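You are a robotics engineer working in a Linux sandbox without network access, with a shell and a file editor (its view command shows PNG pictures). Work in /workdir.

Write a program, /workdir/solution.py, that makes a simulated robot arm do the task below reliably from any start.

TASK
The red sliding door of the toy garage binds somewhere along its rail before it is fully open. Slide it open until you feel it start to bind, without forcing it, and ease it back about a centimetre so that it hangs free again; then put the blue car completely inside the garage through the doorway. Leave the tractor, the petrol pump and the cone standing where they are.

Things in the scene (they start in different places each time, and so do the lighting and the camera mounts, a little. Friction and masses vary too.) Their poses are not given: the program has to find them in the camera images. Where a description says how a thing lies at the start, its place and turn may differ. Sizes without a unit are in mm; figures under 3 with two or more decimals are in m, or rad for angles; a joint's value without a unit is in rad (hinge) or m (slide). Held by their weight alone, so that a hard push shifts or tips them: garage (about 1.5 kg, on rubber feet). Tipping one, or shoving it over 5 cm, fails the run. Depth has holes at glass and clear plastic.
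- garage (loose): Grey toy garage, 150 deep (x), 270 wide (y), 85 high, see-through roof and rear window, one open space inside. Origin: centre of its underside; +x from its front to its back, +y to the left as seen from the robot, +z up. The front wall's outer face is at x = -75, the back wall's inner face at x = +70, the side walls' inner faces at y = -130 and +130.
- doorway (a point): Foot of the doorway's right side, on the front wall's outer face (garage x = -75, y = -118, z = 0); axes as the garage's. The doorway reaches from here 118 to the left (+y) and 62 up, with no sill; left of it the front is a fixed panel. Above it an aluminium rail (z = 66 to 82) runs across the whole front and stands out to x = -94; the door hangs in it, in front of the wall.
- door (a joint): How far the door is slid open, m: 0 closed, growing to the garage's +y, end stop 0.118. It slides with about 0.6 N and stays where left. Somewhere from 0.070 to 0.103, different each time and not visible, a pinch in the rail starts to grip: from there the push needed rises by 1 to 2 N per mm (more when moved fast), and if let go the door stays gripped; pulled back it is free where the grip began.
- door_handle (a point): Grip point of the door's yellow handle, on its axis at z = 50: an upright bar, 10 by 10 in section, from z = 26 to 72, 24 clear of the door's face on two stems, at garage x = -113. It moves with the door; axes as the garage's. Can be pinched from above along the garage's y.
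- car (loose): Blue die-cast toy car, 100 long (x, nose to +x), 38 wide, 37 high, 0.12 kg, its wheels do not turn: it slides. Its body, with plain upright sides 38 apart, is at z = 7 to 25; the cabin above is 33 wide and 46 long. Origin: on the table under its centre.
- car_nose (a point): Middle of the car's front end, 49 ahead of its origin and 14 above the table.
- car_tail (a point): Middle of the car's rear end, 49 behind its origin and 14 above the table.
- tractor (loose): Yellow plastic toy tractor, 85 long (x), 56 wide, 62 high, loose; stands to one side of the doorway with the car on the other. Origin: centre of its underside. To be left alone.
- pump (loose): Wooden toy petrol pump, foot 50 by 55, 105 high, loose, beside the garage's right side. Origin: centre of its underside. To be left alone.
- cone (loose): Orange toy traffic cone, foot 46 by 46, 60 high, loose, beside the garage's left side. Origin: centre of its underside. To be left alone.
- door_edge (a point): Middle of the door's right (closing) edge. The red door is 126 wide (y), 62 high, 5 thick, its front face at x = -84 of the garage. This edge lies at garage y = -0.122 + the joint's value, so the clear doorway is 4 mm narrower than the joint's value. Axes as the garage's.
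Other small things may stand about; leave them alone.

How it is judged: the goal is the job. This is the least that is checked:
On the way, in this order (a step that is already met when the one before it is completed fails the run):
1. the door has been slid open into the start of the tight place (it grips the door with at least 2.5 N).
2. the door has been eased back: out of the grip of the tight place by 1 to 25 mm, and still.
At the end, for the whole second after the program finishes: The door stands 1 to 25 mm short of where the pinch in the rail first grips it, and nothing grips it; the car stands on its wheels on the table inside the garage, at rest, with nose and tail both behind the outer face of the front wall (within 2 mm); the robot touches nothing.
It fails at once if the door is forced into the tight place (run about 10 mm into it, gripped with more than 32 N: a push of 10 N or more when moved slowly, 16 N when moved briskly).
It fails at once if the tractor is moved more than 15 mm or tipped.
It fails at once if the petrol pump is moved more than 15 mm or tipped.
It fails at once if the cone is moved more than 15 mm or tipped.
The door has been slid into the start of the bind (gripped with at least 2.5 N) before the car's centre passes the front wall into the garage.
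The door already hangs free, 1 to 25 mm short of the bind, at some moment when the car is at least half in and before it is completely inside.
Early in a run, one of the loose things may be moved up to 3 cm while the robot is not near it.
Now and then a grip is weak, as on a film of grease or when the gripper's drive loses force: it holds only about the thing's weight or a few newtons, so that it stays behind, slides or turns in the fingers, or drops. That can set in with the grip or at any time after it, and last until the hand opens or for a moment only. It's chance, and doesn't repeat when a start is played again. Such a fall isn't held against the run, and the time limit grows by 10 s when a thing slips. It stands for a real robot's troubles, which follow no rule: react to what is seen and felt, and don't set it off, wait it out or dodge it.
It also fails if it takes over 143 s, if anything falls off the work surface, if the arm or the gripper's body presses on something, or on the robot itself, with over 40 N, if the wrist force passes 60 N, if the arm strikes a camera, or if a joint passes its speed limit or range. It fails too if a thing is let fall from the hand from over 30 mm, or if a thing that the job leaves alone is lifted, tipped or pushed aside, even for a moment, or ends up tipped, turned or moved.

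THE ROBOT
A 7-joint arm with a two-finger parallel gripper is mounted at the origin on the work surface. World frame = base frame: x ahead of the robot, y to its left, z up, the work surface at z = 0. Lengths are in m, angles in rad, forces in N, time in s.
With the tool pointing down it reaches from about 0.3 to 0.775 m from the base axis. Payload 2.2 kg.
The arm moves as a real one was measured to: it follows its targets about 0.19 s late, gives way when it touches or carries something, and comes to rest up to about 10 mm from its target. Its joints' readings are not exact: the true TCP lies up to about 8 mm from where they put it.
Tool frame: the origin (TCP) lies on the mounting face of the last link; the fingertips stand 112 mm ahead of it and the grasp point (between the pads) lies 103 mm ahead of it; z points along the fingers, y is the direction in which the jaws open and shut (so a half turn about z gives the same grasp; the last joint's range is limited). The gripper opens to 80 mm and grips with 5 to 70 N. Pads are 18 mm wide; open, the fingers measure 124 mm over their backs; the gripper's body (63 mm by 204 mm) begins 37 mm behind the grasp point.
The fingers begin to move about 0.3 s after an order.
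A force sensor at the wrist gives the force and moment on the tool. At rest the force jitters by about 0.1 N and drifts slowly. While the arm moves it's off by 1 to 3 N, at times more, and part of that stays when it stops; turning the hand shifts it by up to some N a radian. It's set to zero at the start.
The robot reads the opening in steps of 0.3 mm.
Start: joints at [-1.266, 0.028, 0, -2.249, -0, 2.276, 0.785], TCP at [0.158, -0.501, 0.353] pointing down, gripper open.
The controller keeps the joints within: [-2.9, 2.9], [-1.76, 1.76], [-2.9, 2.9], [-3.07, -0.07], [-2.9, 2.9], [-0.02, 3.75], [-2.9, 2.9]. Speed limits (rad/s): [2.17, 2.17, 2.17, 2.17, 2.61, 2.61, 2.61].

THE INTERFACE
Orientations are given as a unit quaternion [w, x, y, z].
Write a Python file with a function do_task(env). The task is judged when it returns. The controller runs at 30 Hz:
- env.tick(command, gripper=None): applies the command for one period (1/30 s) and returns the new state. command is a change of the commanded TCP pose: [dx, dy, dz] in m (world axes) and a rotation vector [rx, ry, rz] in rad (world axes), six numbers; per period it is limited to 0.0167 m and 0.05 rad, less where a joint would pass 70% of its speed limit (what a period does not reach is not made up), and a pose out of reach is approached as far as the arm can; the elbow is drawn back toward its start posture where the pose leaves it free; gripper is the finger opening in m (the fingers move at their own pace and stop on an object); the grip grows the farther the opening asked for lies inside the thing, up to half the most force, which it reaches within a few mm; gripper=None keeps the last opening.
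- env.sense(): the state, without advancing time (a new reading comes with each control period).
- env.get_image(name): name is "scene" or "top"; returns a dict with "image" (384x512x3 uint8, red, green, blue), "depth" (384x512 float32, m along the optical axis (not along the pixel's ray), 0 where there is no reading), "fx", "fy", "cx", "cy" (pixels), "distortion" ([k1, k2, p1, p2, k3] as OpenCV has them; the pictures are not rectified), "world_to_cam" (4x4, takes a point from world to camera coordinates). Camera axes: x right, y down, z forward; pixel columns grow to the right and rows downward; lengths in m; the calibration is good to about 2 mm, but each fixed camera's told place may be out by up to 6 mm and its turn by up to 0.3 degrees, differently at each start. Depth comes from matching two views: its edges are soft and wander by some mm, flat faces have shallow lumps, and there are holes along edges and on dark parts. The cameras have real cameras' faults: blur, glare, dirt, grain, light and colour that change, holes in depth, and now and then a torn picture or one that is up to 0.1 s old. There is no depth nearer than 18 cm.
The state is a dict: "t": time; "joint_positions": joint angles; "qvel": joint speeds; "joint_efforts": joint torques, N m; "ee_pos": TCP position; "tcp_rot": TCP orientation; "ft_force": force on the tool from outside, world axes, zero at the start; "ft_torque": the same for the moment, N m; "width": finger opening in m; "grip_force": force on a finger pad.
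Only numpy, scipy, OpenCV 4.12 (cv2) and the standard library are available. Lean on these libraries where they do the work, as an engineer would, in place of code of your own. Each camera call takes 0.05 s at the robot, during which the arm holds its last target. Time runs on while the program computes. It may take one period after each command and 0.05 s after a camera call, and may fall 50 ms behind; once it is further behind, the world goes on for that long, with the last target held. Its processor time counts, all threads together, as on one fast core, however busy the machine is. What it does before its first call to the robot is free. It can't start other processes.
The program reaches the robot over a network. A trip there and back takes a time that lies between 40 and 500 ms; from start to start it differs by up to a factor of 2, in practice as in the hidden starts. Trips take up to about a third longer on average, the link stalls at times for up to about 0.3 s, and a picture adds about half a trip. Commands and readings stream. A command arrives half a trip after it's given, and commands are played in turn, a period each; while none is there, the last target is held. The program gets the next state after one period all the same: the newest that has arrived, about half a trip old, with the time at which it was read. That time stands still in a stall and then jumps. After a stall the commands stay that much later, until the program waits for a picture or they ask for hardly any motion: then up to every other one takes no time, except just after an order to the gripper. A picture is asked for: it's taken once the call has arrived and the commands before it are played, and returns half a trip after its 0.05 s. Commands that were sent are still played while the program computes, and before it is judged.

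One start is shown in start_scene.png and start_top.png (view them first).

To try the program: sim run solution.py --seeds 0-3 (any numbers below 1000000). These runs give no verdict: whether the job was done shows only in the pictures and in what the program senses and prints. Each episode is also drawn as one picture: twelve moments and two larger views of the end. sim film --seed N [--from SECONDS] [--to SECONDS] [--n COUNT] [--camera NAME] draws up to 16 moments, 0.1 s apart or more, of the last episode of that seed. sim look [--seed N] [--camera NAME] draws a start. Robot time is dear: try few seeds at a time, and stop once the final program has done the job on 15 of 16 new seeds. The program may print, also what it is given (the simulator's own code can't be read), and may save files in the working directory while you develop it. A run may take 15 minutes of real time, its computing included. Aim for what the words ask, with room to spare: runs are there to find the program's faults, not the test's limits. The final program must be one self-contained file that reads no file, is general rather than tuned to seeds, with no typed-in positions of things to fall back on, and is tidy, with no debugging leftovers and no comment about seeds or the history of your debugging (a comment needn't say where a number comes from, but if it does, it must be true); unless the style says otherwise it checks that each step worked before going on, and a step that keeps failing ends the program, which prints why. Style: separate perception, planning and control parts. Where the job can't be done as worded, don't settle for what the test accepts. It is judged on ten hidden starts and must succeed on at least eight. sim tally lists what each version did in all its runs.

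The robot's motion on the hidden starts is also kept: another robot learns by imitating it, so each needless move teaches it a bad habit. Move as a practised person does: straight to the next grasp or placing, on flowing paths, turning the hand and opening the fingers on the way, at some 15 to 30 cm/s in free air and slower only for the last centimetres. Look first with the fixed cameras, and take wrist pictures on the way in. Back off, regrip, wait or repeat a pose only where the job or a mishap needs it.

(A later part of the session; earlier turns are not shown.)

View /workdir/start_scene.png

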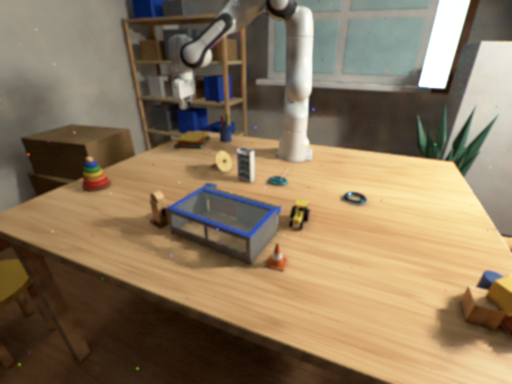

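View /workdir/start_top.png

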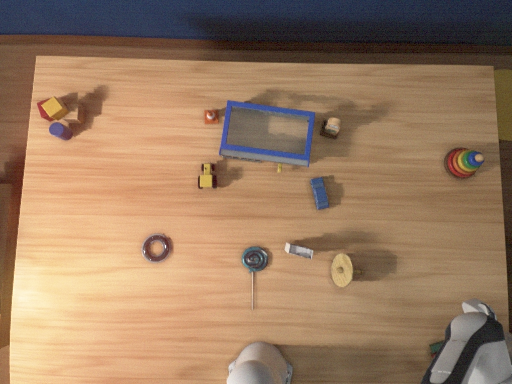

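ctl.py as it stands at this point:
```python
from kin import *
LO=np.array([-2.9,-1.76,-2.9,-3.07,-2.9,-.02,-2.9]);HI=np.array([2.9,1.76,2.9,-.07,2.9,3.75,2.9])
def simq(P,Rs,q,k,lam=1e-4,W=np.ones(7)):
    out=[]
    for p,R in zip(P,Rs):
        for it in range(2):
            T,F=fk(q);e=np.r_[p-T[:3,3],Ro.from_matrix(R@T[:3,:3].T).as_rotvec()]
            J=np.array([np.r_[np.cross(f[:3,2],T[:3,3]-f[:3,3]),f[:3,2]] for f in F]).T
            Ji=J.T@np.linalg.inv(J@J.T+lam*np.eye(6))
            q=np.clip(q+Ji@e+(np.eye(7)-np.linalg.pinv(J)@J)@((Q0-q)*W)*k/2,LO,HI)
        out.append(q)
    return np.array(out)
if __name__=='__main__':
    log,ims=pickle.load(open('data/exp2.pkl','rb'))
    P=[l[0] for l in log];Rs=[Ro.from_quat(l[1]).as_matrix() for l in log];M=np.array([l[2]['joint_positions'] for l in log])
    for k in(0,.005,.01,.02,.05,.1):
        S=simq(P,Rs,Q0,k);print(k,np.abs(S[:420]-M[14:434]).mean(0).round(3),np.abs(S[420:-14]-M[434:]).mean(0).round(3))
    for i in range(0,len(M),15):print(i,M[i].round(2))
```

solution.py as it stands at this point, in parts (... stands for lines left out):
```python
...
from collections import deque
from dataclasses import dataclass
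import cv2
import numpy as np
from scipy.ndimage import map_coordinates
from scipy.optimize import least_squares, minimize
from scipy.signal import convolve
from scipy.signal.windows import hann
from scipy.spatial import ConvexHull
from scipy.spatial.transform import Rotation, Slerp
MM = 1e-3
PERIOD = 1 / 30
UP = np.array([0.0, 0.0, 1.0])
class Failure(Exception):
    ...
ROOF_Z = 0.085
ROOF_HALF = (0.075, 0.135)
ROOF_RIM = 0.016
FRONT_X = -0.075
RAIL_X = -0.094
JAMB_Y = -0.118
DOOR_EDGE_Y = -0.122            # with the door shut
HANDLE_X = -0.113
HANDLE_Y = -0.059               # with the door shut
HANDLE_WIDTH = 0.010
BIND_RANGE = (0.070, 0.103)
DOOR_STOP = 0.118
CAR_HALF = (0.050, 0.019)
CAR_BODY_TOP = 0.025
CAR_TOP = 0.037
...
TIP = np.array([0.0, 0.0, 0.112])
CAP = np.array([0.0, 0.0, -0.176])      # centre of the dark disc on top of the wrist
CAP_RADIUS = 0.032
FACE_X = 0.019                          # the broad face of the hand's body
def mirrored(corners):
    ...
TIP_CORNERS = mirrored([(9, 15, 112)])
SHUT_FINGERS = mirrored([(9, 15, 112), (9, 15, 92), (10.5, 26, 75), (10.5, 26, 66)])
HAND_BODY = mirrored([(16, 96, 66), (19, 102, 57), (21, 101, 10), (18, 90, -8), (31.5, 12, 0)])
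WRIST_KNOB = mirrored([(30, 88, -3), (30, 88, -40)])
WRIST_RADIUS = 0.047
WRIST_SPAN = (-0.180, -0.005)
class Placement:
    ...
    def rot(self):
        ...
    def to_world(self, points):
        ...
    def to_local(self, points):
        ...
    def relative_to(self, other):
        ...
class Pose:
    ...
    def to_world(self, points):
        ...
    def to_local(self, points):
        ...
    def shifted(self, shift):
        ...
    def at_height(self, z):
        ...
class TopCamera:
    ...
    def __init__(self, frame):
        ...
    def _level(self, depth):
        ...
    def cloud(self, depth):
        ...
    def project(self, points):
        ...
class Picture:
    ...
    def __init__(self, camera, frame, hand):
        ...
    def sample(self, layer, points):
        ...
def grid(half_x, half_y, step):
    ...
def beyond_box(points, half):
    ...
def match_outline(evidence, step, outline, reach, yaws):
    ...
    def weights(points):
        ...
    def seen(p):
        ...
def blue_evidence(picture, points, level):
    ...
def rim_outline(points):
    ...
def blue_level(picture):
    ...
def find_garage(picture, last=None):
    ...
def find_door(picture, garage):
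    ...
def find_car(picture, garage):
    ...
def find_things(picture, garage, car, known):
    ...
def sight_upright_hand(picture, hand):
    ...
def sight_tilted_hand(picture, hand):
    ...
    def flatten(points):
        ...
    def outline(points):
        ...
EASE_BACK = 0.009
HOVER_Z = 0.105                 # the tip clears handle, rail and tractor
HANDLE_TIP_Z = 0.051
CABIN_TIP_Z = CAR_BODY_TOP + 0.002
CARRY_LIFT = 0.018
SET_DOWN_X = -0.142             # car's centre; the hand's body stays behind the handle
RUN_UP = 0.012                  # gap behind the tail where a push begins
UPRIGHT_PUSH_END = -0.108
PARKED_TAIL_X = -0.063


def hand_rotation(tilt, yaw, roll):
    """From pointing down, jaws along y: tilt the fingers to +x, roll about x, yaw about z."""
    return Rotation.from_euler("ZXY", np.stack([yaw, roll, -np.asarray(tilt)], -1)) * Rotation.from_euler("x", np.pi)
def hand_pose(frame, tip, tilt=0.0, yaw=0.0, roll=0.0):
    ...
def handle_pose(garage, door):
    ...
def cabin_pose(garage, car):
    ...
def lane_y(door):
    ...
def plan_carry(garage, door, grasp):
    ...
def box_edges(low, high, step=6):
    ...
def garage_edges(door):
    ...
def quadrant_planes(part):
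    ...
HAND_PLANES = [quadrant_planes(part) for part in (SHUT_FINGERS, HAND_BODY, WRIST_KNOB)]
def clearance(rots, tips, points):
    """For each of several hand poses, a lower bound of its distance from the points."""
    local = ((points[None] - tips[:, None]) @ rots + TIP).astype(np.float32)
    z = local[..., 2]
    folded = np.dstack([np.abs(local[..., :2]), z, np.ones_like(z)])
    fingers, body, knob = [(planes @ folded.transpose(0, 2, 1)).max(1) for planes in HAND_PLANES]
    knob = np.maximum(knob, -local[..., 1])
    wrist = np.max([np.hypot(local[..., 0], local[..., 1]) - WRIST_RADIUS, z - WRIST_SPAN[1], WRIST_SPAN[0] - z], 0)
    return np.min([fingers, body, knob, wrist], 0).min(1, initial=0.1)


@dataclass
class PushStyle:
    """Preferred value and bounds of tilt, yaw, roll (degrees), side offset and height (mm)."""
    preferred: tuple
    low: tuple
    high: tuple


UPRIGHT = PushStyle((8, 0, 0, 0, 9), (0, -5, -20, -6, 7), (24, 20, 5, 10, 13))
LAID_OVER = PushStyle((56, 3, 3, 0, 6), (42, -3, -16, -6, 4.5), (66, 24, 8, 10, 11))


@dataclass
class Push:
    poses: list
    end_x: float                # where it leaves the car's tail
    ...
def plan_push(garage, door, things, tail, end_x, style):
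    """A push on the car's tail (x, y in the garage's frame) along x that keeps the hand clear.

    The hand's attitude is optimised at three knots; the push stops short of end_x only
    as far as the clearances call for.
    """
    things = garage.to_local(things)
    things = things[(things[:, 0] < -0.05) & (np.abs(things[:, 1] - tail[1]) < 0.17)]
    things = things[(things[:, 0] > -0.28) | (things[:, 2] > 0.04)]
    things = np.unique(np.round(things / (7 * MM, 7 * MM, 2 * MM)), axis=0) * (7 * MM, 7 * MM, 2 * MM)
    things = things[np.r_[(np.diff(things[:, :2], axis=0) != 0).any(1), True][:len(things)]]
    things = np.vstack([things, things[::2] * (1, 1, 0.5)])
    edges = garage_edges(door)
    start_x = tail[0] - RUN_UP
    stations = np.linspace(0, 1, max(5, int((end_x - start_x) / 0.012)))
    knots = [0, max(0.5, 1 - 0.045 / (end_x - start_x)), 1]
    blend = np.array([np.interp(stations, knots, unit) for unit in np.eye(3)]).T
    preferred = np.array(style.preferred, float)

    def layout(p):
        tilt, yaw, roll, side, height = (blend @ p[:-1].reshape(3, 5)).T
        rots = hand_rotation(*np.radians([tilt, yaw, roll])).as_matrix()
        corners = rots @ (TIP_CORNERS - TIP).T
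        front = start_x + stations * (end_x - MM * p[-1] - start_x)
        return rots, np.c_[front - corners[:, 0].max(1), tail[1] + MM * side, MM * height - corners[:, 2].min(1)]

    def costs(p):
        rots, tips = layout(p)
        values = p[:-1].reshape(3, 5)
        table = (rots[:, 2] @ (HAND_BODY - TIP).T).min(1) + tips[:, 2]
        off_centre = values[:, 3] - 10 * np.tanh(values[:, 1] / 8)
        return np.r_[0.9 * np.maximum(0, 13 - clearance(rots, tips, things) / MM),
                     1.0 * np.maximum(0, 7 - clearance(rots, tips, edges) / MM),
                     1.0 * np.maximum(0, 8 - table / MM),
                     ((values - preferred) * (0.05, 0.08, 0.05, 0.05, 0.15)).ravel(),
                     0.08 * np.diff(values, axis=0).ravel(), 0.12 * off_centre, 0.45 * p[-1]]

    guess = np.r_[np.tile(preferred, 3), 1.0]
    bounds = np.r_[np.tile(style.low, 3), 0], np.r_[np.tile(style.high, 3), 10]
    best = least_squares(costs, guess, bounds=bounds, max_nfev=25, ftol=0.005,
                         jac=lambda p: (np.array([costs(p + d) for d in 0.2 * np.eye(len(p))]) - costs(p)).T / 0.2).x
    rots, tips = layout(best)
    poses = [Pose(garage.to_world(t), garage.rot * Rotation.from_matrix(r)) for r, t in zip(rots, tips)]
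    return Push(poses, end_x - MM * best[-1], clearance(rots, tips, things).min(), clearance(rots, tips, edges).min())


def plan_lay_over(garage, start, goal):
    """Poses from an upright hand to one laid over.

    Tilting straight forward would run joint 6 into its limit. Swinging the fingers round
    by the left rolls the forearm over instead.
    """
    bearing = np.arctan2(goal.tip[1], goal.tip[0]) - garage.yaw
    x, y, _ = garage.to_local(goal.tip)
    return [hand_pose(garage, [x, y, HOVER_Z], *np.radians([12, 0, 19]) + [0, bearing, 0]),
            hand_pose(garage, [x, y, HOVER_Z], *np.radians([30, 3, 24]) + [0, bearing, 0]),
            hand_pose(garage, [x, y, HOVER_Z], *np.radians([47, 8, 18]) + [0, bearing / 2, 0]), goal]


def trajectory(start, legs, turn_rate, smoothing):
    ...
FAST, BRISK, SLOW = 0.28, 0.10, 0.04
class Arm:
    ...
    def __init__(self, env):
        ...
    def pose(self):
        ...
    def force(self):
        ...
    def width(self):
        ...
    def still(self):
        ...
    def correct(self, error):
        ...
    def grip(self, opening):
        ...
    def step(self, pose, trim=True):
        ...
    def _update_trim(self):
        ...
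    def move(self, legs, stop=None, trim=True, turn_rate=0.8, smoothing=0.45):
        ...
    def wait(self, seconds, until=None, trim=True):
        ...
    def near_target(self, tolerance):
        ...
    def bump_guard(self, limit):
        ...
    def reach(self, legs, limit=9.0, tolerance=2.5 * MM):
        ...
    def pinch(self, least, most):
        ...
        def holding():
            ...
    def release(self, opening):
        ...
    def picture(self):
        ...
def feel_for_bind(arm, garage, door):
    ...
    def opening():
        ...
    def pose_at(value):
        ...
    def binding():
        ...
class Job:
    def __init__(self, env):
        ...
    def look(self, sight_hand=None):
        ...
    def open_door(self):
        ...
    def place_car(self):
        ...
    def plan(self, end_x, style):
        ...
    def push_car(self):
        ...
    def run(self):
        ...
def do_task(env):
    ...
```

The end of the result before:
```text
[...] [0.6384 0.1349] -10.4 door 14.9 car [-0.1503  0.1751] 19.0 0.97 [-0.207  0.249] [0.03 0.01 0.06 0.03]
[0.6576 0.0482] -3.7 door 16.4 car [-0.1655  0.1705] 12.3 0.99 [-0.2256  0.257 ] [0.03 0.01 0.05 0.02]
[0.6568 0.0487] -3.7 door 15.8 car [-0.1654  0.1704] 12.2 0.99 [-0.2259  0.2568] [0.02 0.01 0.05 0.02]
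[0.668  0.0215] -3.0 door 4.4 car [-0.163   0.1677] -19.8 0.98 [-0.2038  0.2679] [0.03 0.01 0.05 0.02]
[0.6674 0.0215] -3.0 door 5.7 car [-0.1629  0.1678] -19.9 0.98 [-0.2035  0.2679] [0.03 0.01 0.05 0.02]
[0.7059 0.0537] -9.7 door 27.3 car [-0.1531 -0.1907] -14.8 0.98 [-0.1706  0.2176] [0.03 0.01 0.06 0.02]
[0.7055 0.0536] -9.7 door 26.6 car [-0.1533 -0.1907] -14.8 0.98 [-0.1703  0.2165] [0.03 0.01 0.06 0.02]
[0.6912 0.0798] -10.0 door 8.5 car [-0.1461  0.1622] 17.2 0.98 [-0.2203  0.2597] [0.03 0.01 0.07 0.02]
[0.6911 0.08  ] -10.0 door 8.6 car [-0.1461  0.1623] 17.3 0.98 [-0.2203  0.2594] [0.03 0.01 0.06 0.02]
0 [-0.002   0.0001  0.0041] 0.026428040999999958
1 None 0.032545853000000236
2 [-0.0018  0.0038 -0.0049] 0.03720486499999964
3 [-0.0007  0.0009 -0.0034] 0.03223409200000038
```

```bash
cd /workdir; cat > tq.py <<'E'
import pickle,glob,time,numpy as np,sys
from solution import *
import ctl
np.set_printoptions(precision=2,suppress=True,linewidth=200)
hand=Pose(np.array([.158,-.5,.24]),hand_rotation(0,-1.27,0))
def ang(g,p): return [(np.degrees((g.rot.inv()*x.rot*Rotation.from_euler("x",np.pi)).as_euler("ZXY"))[[2,0,1]]*[-1,1,1]).round().astype(int).tolist() for x in (p.poses[0],p.poses[-1])]
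def show(n,g,p,t): print('   ',n,'end %.0f thing %.0f gar %.0f'%(p.end_x/MM,p.thing_gap/MM,p.garage_gap/MM),ang(g,p),(g.to_local(p.poses[-1].tip)/MM).round(),'%.2fs'%(time.process_time()-t))
F=sorted(glob.glob('data/[gh]_*.pkl'))
for i in map(int,sys.argv[1:]):
    fr=pickle.load(open(F[i],'rb'))['top'][0]
    cam=TopCamera(fr);p=Picture(cam,fr,hand);g=find_garage(p);c,_=find_car(p,g);th=find_things(p,g,c,np.empty((0,3)))
    for q in(.061,.085):
        print(i,q,'car',c.relative_to(g).xy)
        tail=np.array([SET_DOWN_X-.05,lane_y(q)]);t=time.process_time()
        a=plan_push(g,q,th,tail,PARKED_TAIL_X,LAID_OVER);show('direct',g,a,t)
        start=hand_pose(g,[SET_DOWN_X,lane_y(q),.027])
        if a.thing_gap<.011:
            t=time.process_time();u=plan_push(g,q,th,tail,UPRIGHT_PUSH_END,UPRIGHT);show('upr',g,u,t);tail[0]=u.end_x;start=u.poses[-1]
            t=time.process_time();a=plan_push(g,q,th,tail,PARKED_TAIL_X,LAID_OVER);show('fin',g,a,t)
        back=g.rot.apply([-.02,0,0]);s2=start.shifted(back).at_height(.075)
        T=trajectory(start,[(s2,.15)],.8,.3)+trajectory(s2,[(x,BRISK) for x in plan_lay_over(g,s2,a.poses[0].shifted(back).at_height(.075))],.45,.45);n=len(T)
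        T+=trajectory(T[-1],[(x,.04) for x in a.poses],.8,.45)
        q0=ctl.ik(start.to_world(np.zeros(3)),start.rot.as_matrix(),np.array([0,.3,0,-2.4,0,2.6,.78]))
        S=ctl.simq([x.to_world(np.zeros(3)) for x in T],[x.rot.as_matrix() for x in T],q0,.02,W=np.eye(7)[2])
        print('    q hover',S[n],'end',S[-1],'vmax',np.abs(np.diff(S,axis=0)).max(0)*30,n/30)
E
OMP_NUM_THREADS=1 OPENBLAS_NUM_THREADS=1 python3 tq.py 0 1 3 5 6 8 9 10 14 15 19
```

```text
0 0.061 car [-0.15 -0.19]
    direct end -65 thing 100 gar 7 [[57, 3, 0], [59, 13, -2]] [-73. -89.  16.] 0.07s
    q hover [ 0.19  0.19 -0.04 -2.76  2.9   2.33 -2.41] end [-0.46  0.66  0.4  -2.24  2.9   2.42 -2.67] vmax [1.22 0.78 0.83 0.35 1.37 0.44 1.39] 4.5
0 0.085 car [-0.15 -0.19]
    direct end -63 thing 100 gar 7 [[56, 2, 3], [56, 2, 3]] [-69. -85.  14.] 0.13s
    q hover [ 0.22  0.18 -0.07 -2.75  2.9   2.36 -2.35] end [ 1.54  1.75 -1.11 -2.19  2.9   2.49 -0.34] vmax [1.18 1.26 0.88 0.35 1.37 0.41 1.87] 4.433333333333334
1 0.061 car [-0.15 -0.19]
    direct end -65 thing 100 gar 7 [[57, 3, 0], [59, 13, -2]] [-73. -89.  16.] 0.07s
    q hover [ 0.07  0.13  0.1  -2.86  2.9   2.3  -2.35] end [-0.05  0.58  0.17 -2.31  2.83  2.39 -2.4 ] vmax [0.49 0.5  0.55 0.38 1.6  0.44 1.42] 4.133333333333334
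1 0.085 car [-0.15 -0.19]
    direct end -63 thing 100 gar 7 [[56, 2, 3], [56, 2, 3]] [-69. -85.  14.] 0.13s
    q hover [ 0.08  0.13  0.1  -2.85  2.9   2.33 -2.29] end [ 0.36  0.58 -0.16 -2.29  2.9   2.44 -2.15] vmax [0.49 0.5  0.56 0.38 1.6  0.42 1.43] 4.033333333333333
3 0.061 car [-0.16 -0.2 ]
    direct end -65 thing 17 gar 7 [[57, 3, 0], [59, 13, -2]] [-73. -89.  16.] 0.07s
    q hover [-0.67  0.13  0.01 -2.87  2.53  2.27 -2.25] end [-0.56  0.55  0.03 -2.36  2.47  2.31 -2.24] vmax [0.31 0.51 0.31 0.26 1.27 0.35 1.22] 4.466666666666667
3 0.085 car [-0.16 -0.2 ]
    direct end -63 thing 19 gar 7 [[56, 2, 3], [56, 2, 3]] [-69. -85.  14.] 0.14s
    q hover [-0.66  0.12  0.01 -2.87  2.52  2.29 -2.19] end [-0.52  0.54  0.05 -2.35  2.69  2.4  -2.18] vmax [0.32 0.51 0.32 0.26 1.27 0.35 1.22] 4.333333333333333
5 0.061 car [-0.16  0.17]
    direct end -73 thing 0 gar 3 [[48, 13, 6], [50, 10, -7]] [-81. -83.  15.] 0.12s
    upr end -108 thing 13 gar 7 [[10, 1, -4], [16, 7, -8]] [-119.  -84.   14.] 0.07s
    fin end -72 thing 11 gar 4 [[48, -1, -11], [47, 15, -5]] [-82. -95.  13.] 0.05s
    q hover [-0.94  0.78  0.67 -2.53  0.13  3.75 -0.06] end [-0.95  0.98  0.51 -2.17 -0.5   3.66  0.21] vmax [0.91 0.81 1.   0.29 0.83 0.79 0.96] 5.066666666666666
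5 0.085 car [-0.16  0.17]
    direct end -67 thing 4 gar 3 [[43, 17, 4], [55, 4, -7]] [-73. -88.  19.] 0.16s
    upr end -108 thing 13 gar 7 [[4, -1, -4], [5, -1, 0]] [-117.  -92.   14.] 0.09s
    fin end -67 thing 10 gar 4 [[48, 0, -11], [52, 6, -3]] [-74. -84.  16.] 0.14s
    q hover [-0.27  0.41  0.01 -2.27  2.89  2.74 -2.46] end [-0.34  0.68  0.08 -2.    2.56  2.67 -2.17] vmax [0.41 0.43 0.48 0.26 1.46 0.36 1.5 ] 4.7
6 0.061 car [-0.16  0.16]
    direct end -71 thing 10 gar 5 [[47, -3, -16], [55, 11, -14]] [-78. -87.  17.] 0.12s
    upr end -108 thing 13 gar 7 [[7, 1, -10], [15, 7, -9]] [-119.  -84.   14.] 0.07s
    fin end -70 thing 11 gar 4 [[43, 1, -16], [47, 12, -2]] [-79. -94.  12.] 0.09s
    q hover [ 0.5   0.61 -0.25 -2.53  0.55  3.75  0.56] end [ 0.03  0.86 -0.13 -2.27 -0.21  3.75  0.87] vmax [1.18 0.47 0.9  0.34 0.91 0.75 0.92] 5.0
6 0.085 car [-0.16  0.16]
    direct end -71 thing 12 gar 5 [[43, -3, -16], [55, 8, -11]] [-78. -79.  18.] 0.12s
    q hover [ 1.55  0.93 -1.09 -2.44  2.9   2.98 -1.24] end [ 1.29  1.37 -1.05 -2.14  2.9   2.53 -1.12] vmax [4.56 2.76 3.58 0.4  1.41 0.49 5.34] 4.8
8 0.061 car [-0.16  0.15]
    direct end -73 thing 4 gar 4 [[42, 10, 8], [52, 10, -13]] [-81. -85.  17.] 0.15s
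    upr end -109 thing 13 gar 7 [[11, 1, -9], [19, 5, -15]] [-118.  -86.   17.] 0.12s
    fin end -72 thing 7 gar 5 [[46, -3, -16], [53, 10, -14]] [-80. -88.  16.] 0.13s
    q hover [ 0.41  0.48 -0.54 -2.26  2.9   2.77 -2.31] end [ 0.27  0.73 -0.45 -2.08  2.63  2.46 -2.11] vmax [1.04 0.44 0.94 0.31 1.23 0.45 1.21] 5.433333333333334
8 0.085 car [-0.16  0.15]
    direct end -72 thing 4 gar 5 [[42, 11, 8], [56, 8, -15]] [-79. -81.  21.] 0.11s
    upr end -109 thing 12 gar 6 [[11, 1, -7], [5, 5, -3]] [-119.  -90.   14.] 0.11s
    fin end -72 thing 9 gar 5 [[43, -3, -15], [51, 9, -11]] [-80. -90.  18.] 0.10s
    q hover [ 0.41  0.49 -0.52 -2.22  2.9   2.85 -2.27] end [ 0.16  0.7  -0.34 -2.05  2.58  2.56 -2.07] vmax [1.54 0.43 1.4  0.26 1.51 0.38 1.6 ] 5.1
9 0.061 car [-0.16  0.16]
    direct end -71 thing 10 gar 4 [[44, -3, -15], [53, 10, -12]] [-79. -86.  17.] 0.10s
    upr end -109 thing 13 gar 7 [[10, 1, -8], [17, 6, -11]] [-119.  -85.   15.] 0.07s
    fin end -72 thing 11 gar 4 [[43, 1, -16], [48, 10, -7]] [-80. -94.  14.] 0.09s
    q hover [ 0.89  0.37 -0.83 -2.54  2.9   2.72 -2.34] end [ 0.89  0.8  -0.85 -2.38  2.65  2.33 -1.7 ] vmax [1.66 0.59 1.44 0.28 1.29 0.43 1.22] 5.133333333333334
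9 0.085 car [-0.16  0.16]
    direct end -71 thing 12 gar 4 [[48, -3, -11], [52, 8, -10]] [-78. -84.  18.] 0.17s
    q hover [-0.1   0.08  0.01 -2.84  2.9   2.5  -2.61] end [ 1.1   0.95 -0.95 -2.42  2.84  2.26 -1.63] vmax [1.03 0.74 0.72 0.31 1.39 0.35 1.21] 4.6
10 0.061 car [-0.15  0.16]
    direct end -72 thing -2 gar 3 [[42, 11, 7], [50, 10, -13]] [-80. -84.  18.] 0.17s
    upr end -108 thing 13 gar 7 [[11, 1, -8], [17, 6, -13]] [-118.  -83.   16.] 0.14s
    fin end -71 thing 8 gar 4 [[45, -1, -14], [54, 10, -12]] [-78. -91.  18.] 0.08s
    q hover [ 0.54  0.55 -0.75 -2.28  2.9   2.8  -2.07] end [ 0.29  0.77 -0.59 -2.14  2.74  2.43 -2.  ] vmax [1.73 0.46 1.53 0.3  1.31 0.41 1.28] 5.166666666666667
10 0.085 car [-0.15  0.16]
    direct end -69 thing -2 gar 1 [[42, 14, 8], [50, 7, -7]] [-76. -84.  17.] 0.18s
    upr end -108 thing 12 gar 6 [[3, -1, -14], [4, 0, 2]] [-117.  -92.   14.] 0.14s
    fin end -69 thing 10 gar 4 [[44, 0, -15], [51, 6, -11]] [-76. -89.  16.] 0.13s
    q hover [ 0.55  0.56 -0.75 -2.28  2.9   2.81 -2.09] end [ 0.28  0.76 -0.55 -2.09  2.81  2.55 -1.99] vmax [1.87 0.47 1.66 0.26 1.46 0.34 1.47] 4.666666666666667
14 0.061 car [-0.15  0.15]
    direct end -71 thing 9 gar 4 [[53, -3, -7], [53, 10, -12]] [-79. -85.  17.] 0.15s
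    upr end -109 thing 13 gar 7 [[10, 1, -8], [16, 6, -12]] [-119.  -85.   16.] 0.11s
    fin end -72 thing 10 gar 5 [[42, 4, -16], [53, 10, -12]] [-79. -91.  18.] 0.10s
    q hover [ 0.42  0.33 -0.45 -2.45  2.9   2.76 -2.47] end [ 0.36  0.61 -0.43 -2.3   2.72  2.41 -2.2 ] vmax [0.8  0.48 0.71 0.29 1.23 0.4  1.17] 5.3
14 0.085 car [-0.15  0.15]
    direct end -69 thing 10 gar 3 [[42, 3, -10], [55, 8, -10]] [-76. -77.  19.] 0.17s
    upr end -109 thing 10 gar 4 [[7, -1, -9], [4, 0, -4]] [-118.  -92.   14.] 0.08s
    fin end -71 thing 11 gar 5 [[42, -3, -16], [54, 8, -13]] [-78. -85.  16.] 0.09s
    q hover [ 0.99  0.52 -0.91 -2.44  2.9   2.78 -2.08] end [ 0.88  0.87 -0.84 -2.34  2.83  2.26 -1.86] vmax [2.34 0.69 2.03 0.26 1.52 0.43 1.63] 4.966666666666667
15 0.061 car [-0.15  0.17]
    direct end -70 thing 11 gar 3 [[42, 0, -4], [53, 10, -10]] [-78. -86.  19.] 0.15s
    q hover [ 1.83  0.84 -1.12 -2.58  2.9   2.96 -0.97] end [ 1.59  1.44 -1.05 -2.24  2.9   2.66 -0.85] vmax [ 6.61  5.04  5.26  0.83  1.3   2.21 11.95] 4.9
15 0.085 car [-0.15  0.17]
    direct end -70 thing 11 gar 5 [[46, 3, -5], [53, 6, -10]] [-76. -88.  20.] 0.10s
    upr end -108 thing 13 gar 7 [[5, 2, -5], [6, 2, -1]] [-118.  -89.   12.] 0.08s
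    fin end -72 thing 11 gar 6 [[47, -1, -13], [53, 9, -10]] [-80. -83.  19.] 0.09s
    q hover [ 1.6   1.01 -1.05 -2.29  2.9   3.09 -1.05] end [ 1.62  1.48 -1.05 -2.23  2.9   2.69 -0.77] vmax [4.33 2.45 3.58 0.28 1.89 0.55 4.77] 5.1
19 0.061 car [-0.15  0.16]
    direct end -70 thing 10 gar 4 [[45, 0, -10], [56, 11, -15]] [-77. -89.  21.] 0.13s
    upr end -109 thing 13 gar 7 [[10, 1, -6], [16, 6, -12]] [-119.  -83.   16.] 0.06s
    fin end -71 thing 11 gar 5 [[44, -3, -15], [55, 11, -15]] [-79. -90.  21.] 0.08s
    q hover [ 0.69  0.65 -0.32 -2.47  0.83  3.75  0.54] end [ 0.67  1.06 -0.59 -2.3   0.11  3.75  1.11] vmax [1.23 0.47 0.93 0.34 0.91 0.78 1.02] 5.266666666666667
19 0.085 car [-0.15  0.16]
    direct end -70 thing 10 gar 1 [[48, -1, -4], [51, 9, -12]] [-77. -76.  19.] 0.16s
    upr end -109 thing 13 gar 7 [[5, 2, -6], [11, 8, -10]] [-119.  -83.   14.] 0.08s
    fin end -72 thing 11 gar 6 [[44, 2, -15], [56, 9, -15]] [-79. -81.  20.] 0.06s
    q hover [ 0.63  0.63 -0.3  -2.51  0.66  3.75  0.6 ] end [ 0.82  1.15 -0.71 -2.3   0.12  3.75  1.29] vmax [1.3  0.46 1.01 0.3  0.82 0.76 0.9 ] 5.066666666666666
```

```bash
cd /workdir; python3 - <<'E'
s=open('solution.py').read()
s=s.replace('''    low: tuple
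    high: tuple
''','''    low: tuple
    high: tuple
    least_lean: float           # sine of the fingers' lean to the left of the arm's plane
''')
s=s.replace('''(0, -5, -20, -6, 7), (24, 20, 5, 10, 13))''','''(0, -5, -20, -6, 7), (26, 22, 5, 12, 13), -1.0)''')
s=s.replace('''(42, -3, -16, -6, 4.5), (66, 24, 8, 10, 11))''','''(42, -3, -16, -6, 4.5), (66, 35, 14, 12, 12), 0.15)''')
s=s.replace("UPRIGHT_PUSH_END = -0.108","UPRIGHT_PUSH_END = -0.098")
s=s.replace('''    preferred = np.array(style.preferred, float)
''','''    preferred = np.array(style.preferred, float)
    left = garage.rot.inv().apply(np.cross(UP, garage.to_world([FRONT_X, tail[1], 0])))
    left /= np.linalg.norm(left)
''')
s=s.replace('''                     ((values''','''                     60 * np.maximum(0, style.least_lean - rots[:, :, 2] @ left),
                     ((values''')
s=s.replace("[12, 0, 19]","[8, 0, 22]").replace("[30, 3, 24]","[28, 5, 26]").replace("[47, 8, 18]","[46, 12, 18]")
open('solution.py','w').write(s)
E
sed -i "s/print(i,q,'car',c.relative_to(g).xy)/d=g.to_world([-.075,-.09,0]);print(i,q,'car',c.relative_to(g).xy,'rel',round(np.degrees(g.yaw-np.arctan2(d[1],d[0]))))/" tq.py
OMP_NUM_THREADS=1 OPENBLAS_NUM_THREADS=1 python3 tq.py 0 1 5 6 8 9 10 14 15 19 | grep -v direct
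```

```text
0 0.061 car [-0.15 -0.19] rel -11
    q hover [-0.07  0.17  0.12 -2.74  2.9   2.43 -2.1 ] end [ 0.02  0.6  -0.05 -2.22  2.87  2.45 -1.99] vmax [0.44 0.47 0.47 0.29 1.16 0.44 1.16] 4.166666666666667
0 0.085 car [-0.15 -0.19] rel -11
    q hover [-0.04  0.17  0.1  -2.72  2.9   2.49 -2.14] end [ 0.08  0.61 -0.09 -2.21  2.87  2.47 -2.  ] vmax [0.43 0.47 0.47 0.29 1.16 0.32 1.15] 4.166666666666667
1 0.061 car [-0.15 -0.19] rel 0
    q hover [ 0.05  0.13  0.09 -2.84  2.87  2.35 -2.21] end [ 0.11  0.56  0.02 -2.31  2.79  2.4  -2.19] vmax [0.47 0.5  0.48 0.31 1.3  0.4  1.19] 4.1
1 0.085 car [-0.15 -0.19] rel 0
    q hover [ 0.06  0.13  0.09 -2.84  2.89  2.34 -2.21] end [ 0.14  0.57  0.03 -2.28  2.88  2.45 -2.17] vmax [0.47 0.5  0.49 0.31 1.3  0.43 1.2 ] 4.133333333333334
5 0.061 car [-0.16  0.17] rel 16
    upr end -99 thing 13 gar 7 [[6, 1, -4], [18, 10, 3]] [-110.  -92.   15.] 0.11s
    fin end -72 thing 11 gar 5 [[50, 1, -8], [53, 10, -8]] [-79. -91.  18.] 0.14s
    q hover [-0.13  0.42 -0.13 -2.27  2.76  2.68 -2.27] end [-0.26  0.67 -0.02 -2.04  2.52  2.59 -2.2 ] vmax [0.29 0.44 0.28 0.31 1.02 0.33 1.04] 4.966666666666667
5 0.085 car [-0.16  0.17] rel 16
    upr end -99 thing 12 gar 6 [[6, 0, -3], [13, 1, 2]] [-108.  -91.   13.] 0.12s
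    fin end -70 thing 11 gar 5 [[50, 2, -9], [50, 5, -2]] [-77. -88.  18.] 0.14s
    q hover [-0.21  0.42 -0.04 -2.27  2.75  2.7  -2.31] end [-0.33  0.68  0.07 -2.    2.51  2.71 -2.1 ] vmax [0.33 0.44 0.31 0.28 1.1  0.34 1.12] 4.7
6 0.061 car [-0.16  0.16] rel -5
    upr end -100 thing 13 gar 6 [[8, 2, -11], [18, 10, -5]] [-111.  -85.   14.] 0.12s
    fin end -70 thing 11 gar 4 [[45, 23, -6], [46, 15, 2]] [-80. -94.  12.] 0.05s
    q hover [-0.1   0.39  0.11 -2.28  2.79  2.83 -2.33] end [-0.13  0.66  0.1  -2.03  2.76  2.79 -2.15] vmax [1.04 0.47 0.99 0.29 1.5  0.49 1.59] 4.7
6 0.085 car [-0.16  0.16] rel -5
    upr end -98 thing 13 gar 7 [[5, 0, -11], [13, 0, 3]] [-107.  -91.   13.] 0.08s
    fin end -71 thing 11 gar 4 [[42, 21, -3], [45, 13, 5]] [-80. -91.  12.] 0.09s
    q hover [-0.04  0.4   0.07 -2.25  2.72  2.89 -2.16] end [-0.08  0.66  0.07 -2.02  2.72  2.82 -2.03] vmax [0.7  0.46 0.67 0.28 1.36 0.47 1.43] 4.266666666666667
8 0.061 car [-0.16  0.15] rel 16
    upr end -100 thing 13 gar 7 [[9, 0, -8], [17, 10, -8]] [-111.  -90.   17.] 0.09s
    fin end -70 thing 2 gar 1 [[51, -2, -12], [50, 10, -9]] [-78. -88.  18.] 0.15s
    q hover [-0.17  0.42 -0.02 -2.27  2.9   2.69 -2.52] end [-0.04  0.68 -0.15 -2.03  2.53  2.62 -2.14] vmax [0.65 0.46 0.63 0.29 1.12 0.45 1.45] 5.433333333333334
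8 0.085 car [-0.16  0.15] rel 16
    upr end -99 thing 13 gar 6 [[7, 1, -9], [14, 4, -2]] [-109.  -89.   14.] 0.16s
    fin end -71 thing 4 gar 2 [[51, -2, -9], [48, 9, -9]] [-79. -87.  18.] 0.13s
    q hover [-0.14  0.42 -0.04 -2.27  2.88  2.67 -2.39] end [-0.18  0.67  0.01 -1.99  2.54  2.74 -2.21] vmax [0.37 0.45 0.35 0.28 1.12 0.35 1.15] 4.933333333333334
9 0.061 car [-0.16  0.16] rel 10
    upr end -99 thing 13 gar 7 [[4, 1, -10], [17, 10, 3]] [-111.  -92.   15.] 0.08s
    fin end -69 thing 10 gar 2 [[46, 16, -13], [49, 10, -7]] [-78. -90.  14.] 0.08s
    q hover [-0.9   0.71  0.68 -2.79 -0.08  3.75 -0.14] end [-0.9   1.03  0.7  -2.5  -0.05  3.75 -0.2 ] vmax [0.91 0.41 0.92 0.3  0.42 0.62 0.59] 4.933333333333334
9 0.085 car [-0.16  0.16] rel 10
    upr end -98 thing 13 gar 6 [[5, 1, -10], [13, 0, 3]] [-107.  -92.   14.] 0.09s
    fin end -71 thing 12 gar 4 [[45, 15, -12], [51, 7, -9]] [-78. -84.  19.] 0.11s
    q hover [-0.19  0.25  0.11 -2.54  2.76  2.68 -2.5 ] end [-0.13  0.51  0.05 -2.35  2.88  2.52 -2.48] vmax [0.56 0.52 0.56 0.27 1.24 0.46 1.21] 4.666666666666667
10 0.061 car [-0.15  0.16] rel 10
    upr end -99 thing 13 gar 6 [[3, 3, -8], [18, 10, 2]] [-110.  -91.   15.] 0.09s
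    fin end -70 thing -0 gar -0 [[51, -2, -5], [48, 13, -7]] [-79. -92.  16.] 0.10s
    q hover [-0.07  0.4  -0.23 -2.31  2.9   2.67 -2.25] end [-0.01  0.68 -0.31 -2.07  2.53  2.61 -1.99] vmax [0.37 0.46 0.29 0.33 1.03 0.37 1.04] 4.7
10 0.085 car [-0.15  0.16] rel 10
    upr end -99 thing 13 gar 7 [[7, 4, -6], [14, 3, 1]] [-108.  -86.   14.] 0.07s
    fin end -67 thing 3 gar 2 [[50, 1, -9], [51, 5, -6]] [-74. -84.  17.] 0.15s
    q hover [-0.06  0.41 -0.23 -2.31  2.9   2.69 -2.35] end [-0.    0.68 -0.29 -2.07  2.77  2.61 -2.09] vmax [0.49 0.45 0.45 0.29 1.1  0.38 1.12] 4.666666666666667
14 0.061 car [-0.15  0.15] rel 13
    upr end -99 thing 13 gar 7 [[8, 2, -8], [18, 10, 0]] [-110.  -88.   14.] 0.10s
    fin end -70 thing 4 gar 2 [[58, -1, -12], [51, 10, -9]] [-78. -91.  17.] 0.08s
    q hover [-0.89  0.95  0.71 -2.72 -0.02  3.75 -0.14] end [-0.99  1.11  0.77 -2.42 -0.06  3.75 -0.35] vmax [0.71 0.86 0.71 0.29 0.43 0.68 0.46] 5.2
14 0.085 car [-0.15  0.15] rel 13
    upr end -98 thing 12 gar 5 [[5, 3, -7], [14, 4, 0]] [-108.  -87.   12.] 0.13s
    fin end -69 thing 2 gar 3 [[61, -2, -12], [56, 8, -9]] [-76. -78.  21.] 0.11s
    q hover [-0.18  0.31  0.07 -2.58  2.9   2.32 -2.58] end [-0.18  0.56  0.07 -2.29  2.76  2.45 -2.45] vmax [0.4  0.5  0.39 0.39 1.23 0.83 1.23] 5.066666666666666
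15 0.061 car [-0.15  0.17] rel -17
    upr end -99 thing 13 gar 7 [[6, 3, -4], [19, 10, 0]] [-110.  -87.   15.] 0.10s
    fin end -73 thing 8 gar 1 [[42, 32, -3], [47, 27, 0]] [-85. -95.  12.] 0.09s
    q hover [ 0.12  0.3   0.05 -2.42  2.86  2.83 -2.29] end [ 0.07  0.54  0.02 -2.26  2.82  2.65 -2.23] vmax [1.3  0.5  1.17 0.28 1.29 0.61 1.22] 4.7
15 0.085 car [-0.15  0.17] rel -17
    upr end -98 thing 12 gar 6 [[4, 1, -5], [13, -1, -2]] [-107.  -92.   15.] 0.08s
    fin end -73 thing 8 gar 1 [[43, 32, -3], [48, 28, -1]] [-85. -92.  11.] 0.08s
    q hover [-0.39  0.59  0.51 -2.72  0.02  3.75  0.3 ] end [-0.46  0.9   0.47 -2.47 -0.07  3.75  0.25] vmax [1.01 0.49 1.01 0.32 0.86 0.8  1.15] 4.9
19 0.061 car [-0.15  0.16] rel -10
    upr end -100 thing 13 gar 6 [[6, 0, -5], [17, 10, -5]] [-111.  -94.   16.] 0.08s
    fin end -73 thing -20 gar 0 [[61, 10, 8], [45, 20, 0]] [-84. -94.  15.] 0.07s
    q hover [-0.62  0.93  0.64 -2.59  0.02  3.75  0.37] end [-0.49  0.88  0.45 -2.32 -0.01  3.75  0.3 ] vmax [1.15 0.48 1.18 0.29 0.79 0.75 0.9 ] 4.566666666666666
19 0.085 car [-0.15  0.16] rel -10
    upr end -99 thing 12 gar 6 [[8, 2, -5], [14, 4, -4]] [-109.  -91.   15.] 0.13s
    fin end -73 thing 8 gar 0 [[42, 30, -7], [44, 17, 3]] [-84. -92.  18.] 0.09s
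    q hover [-0.52  0.62  0.54 -2.58  0.05  3.75  0.15] end [-0.45  0.85  0.4  -2.32 -0.03  3.75  0.43] vmax [0.9  0.46 0.91 0.3  0.8  0.74 0.97] 4.833333333333333
```

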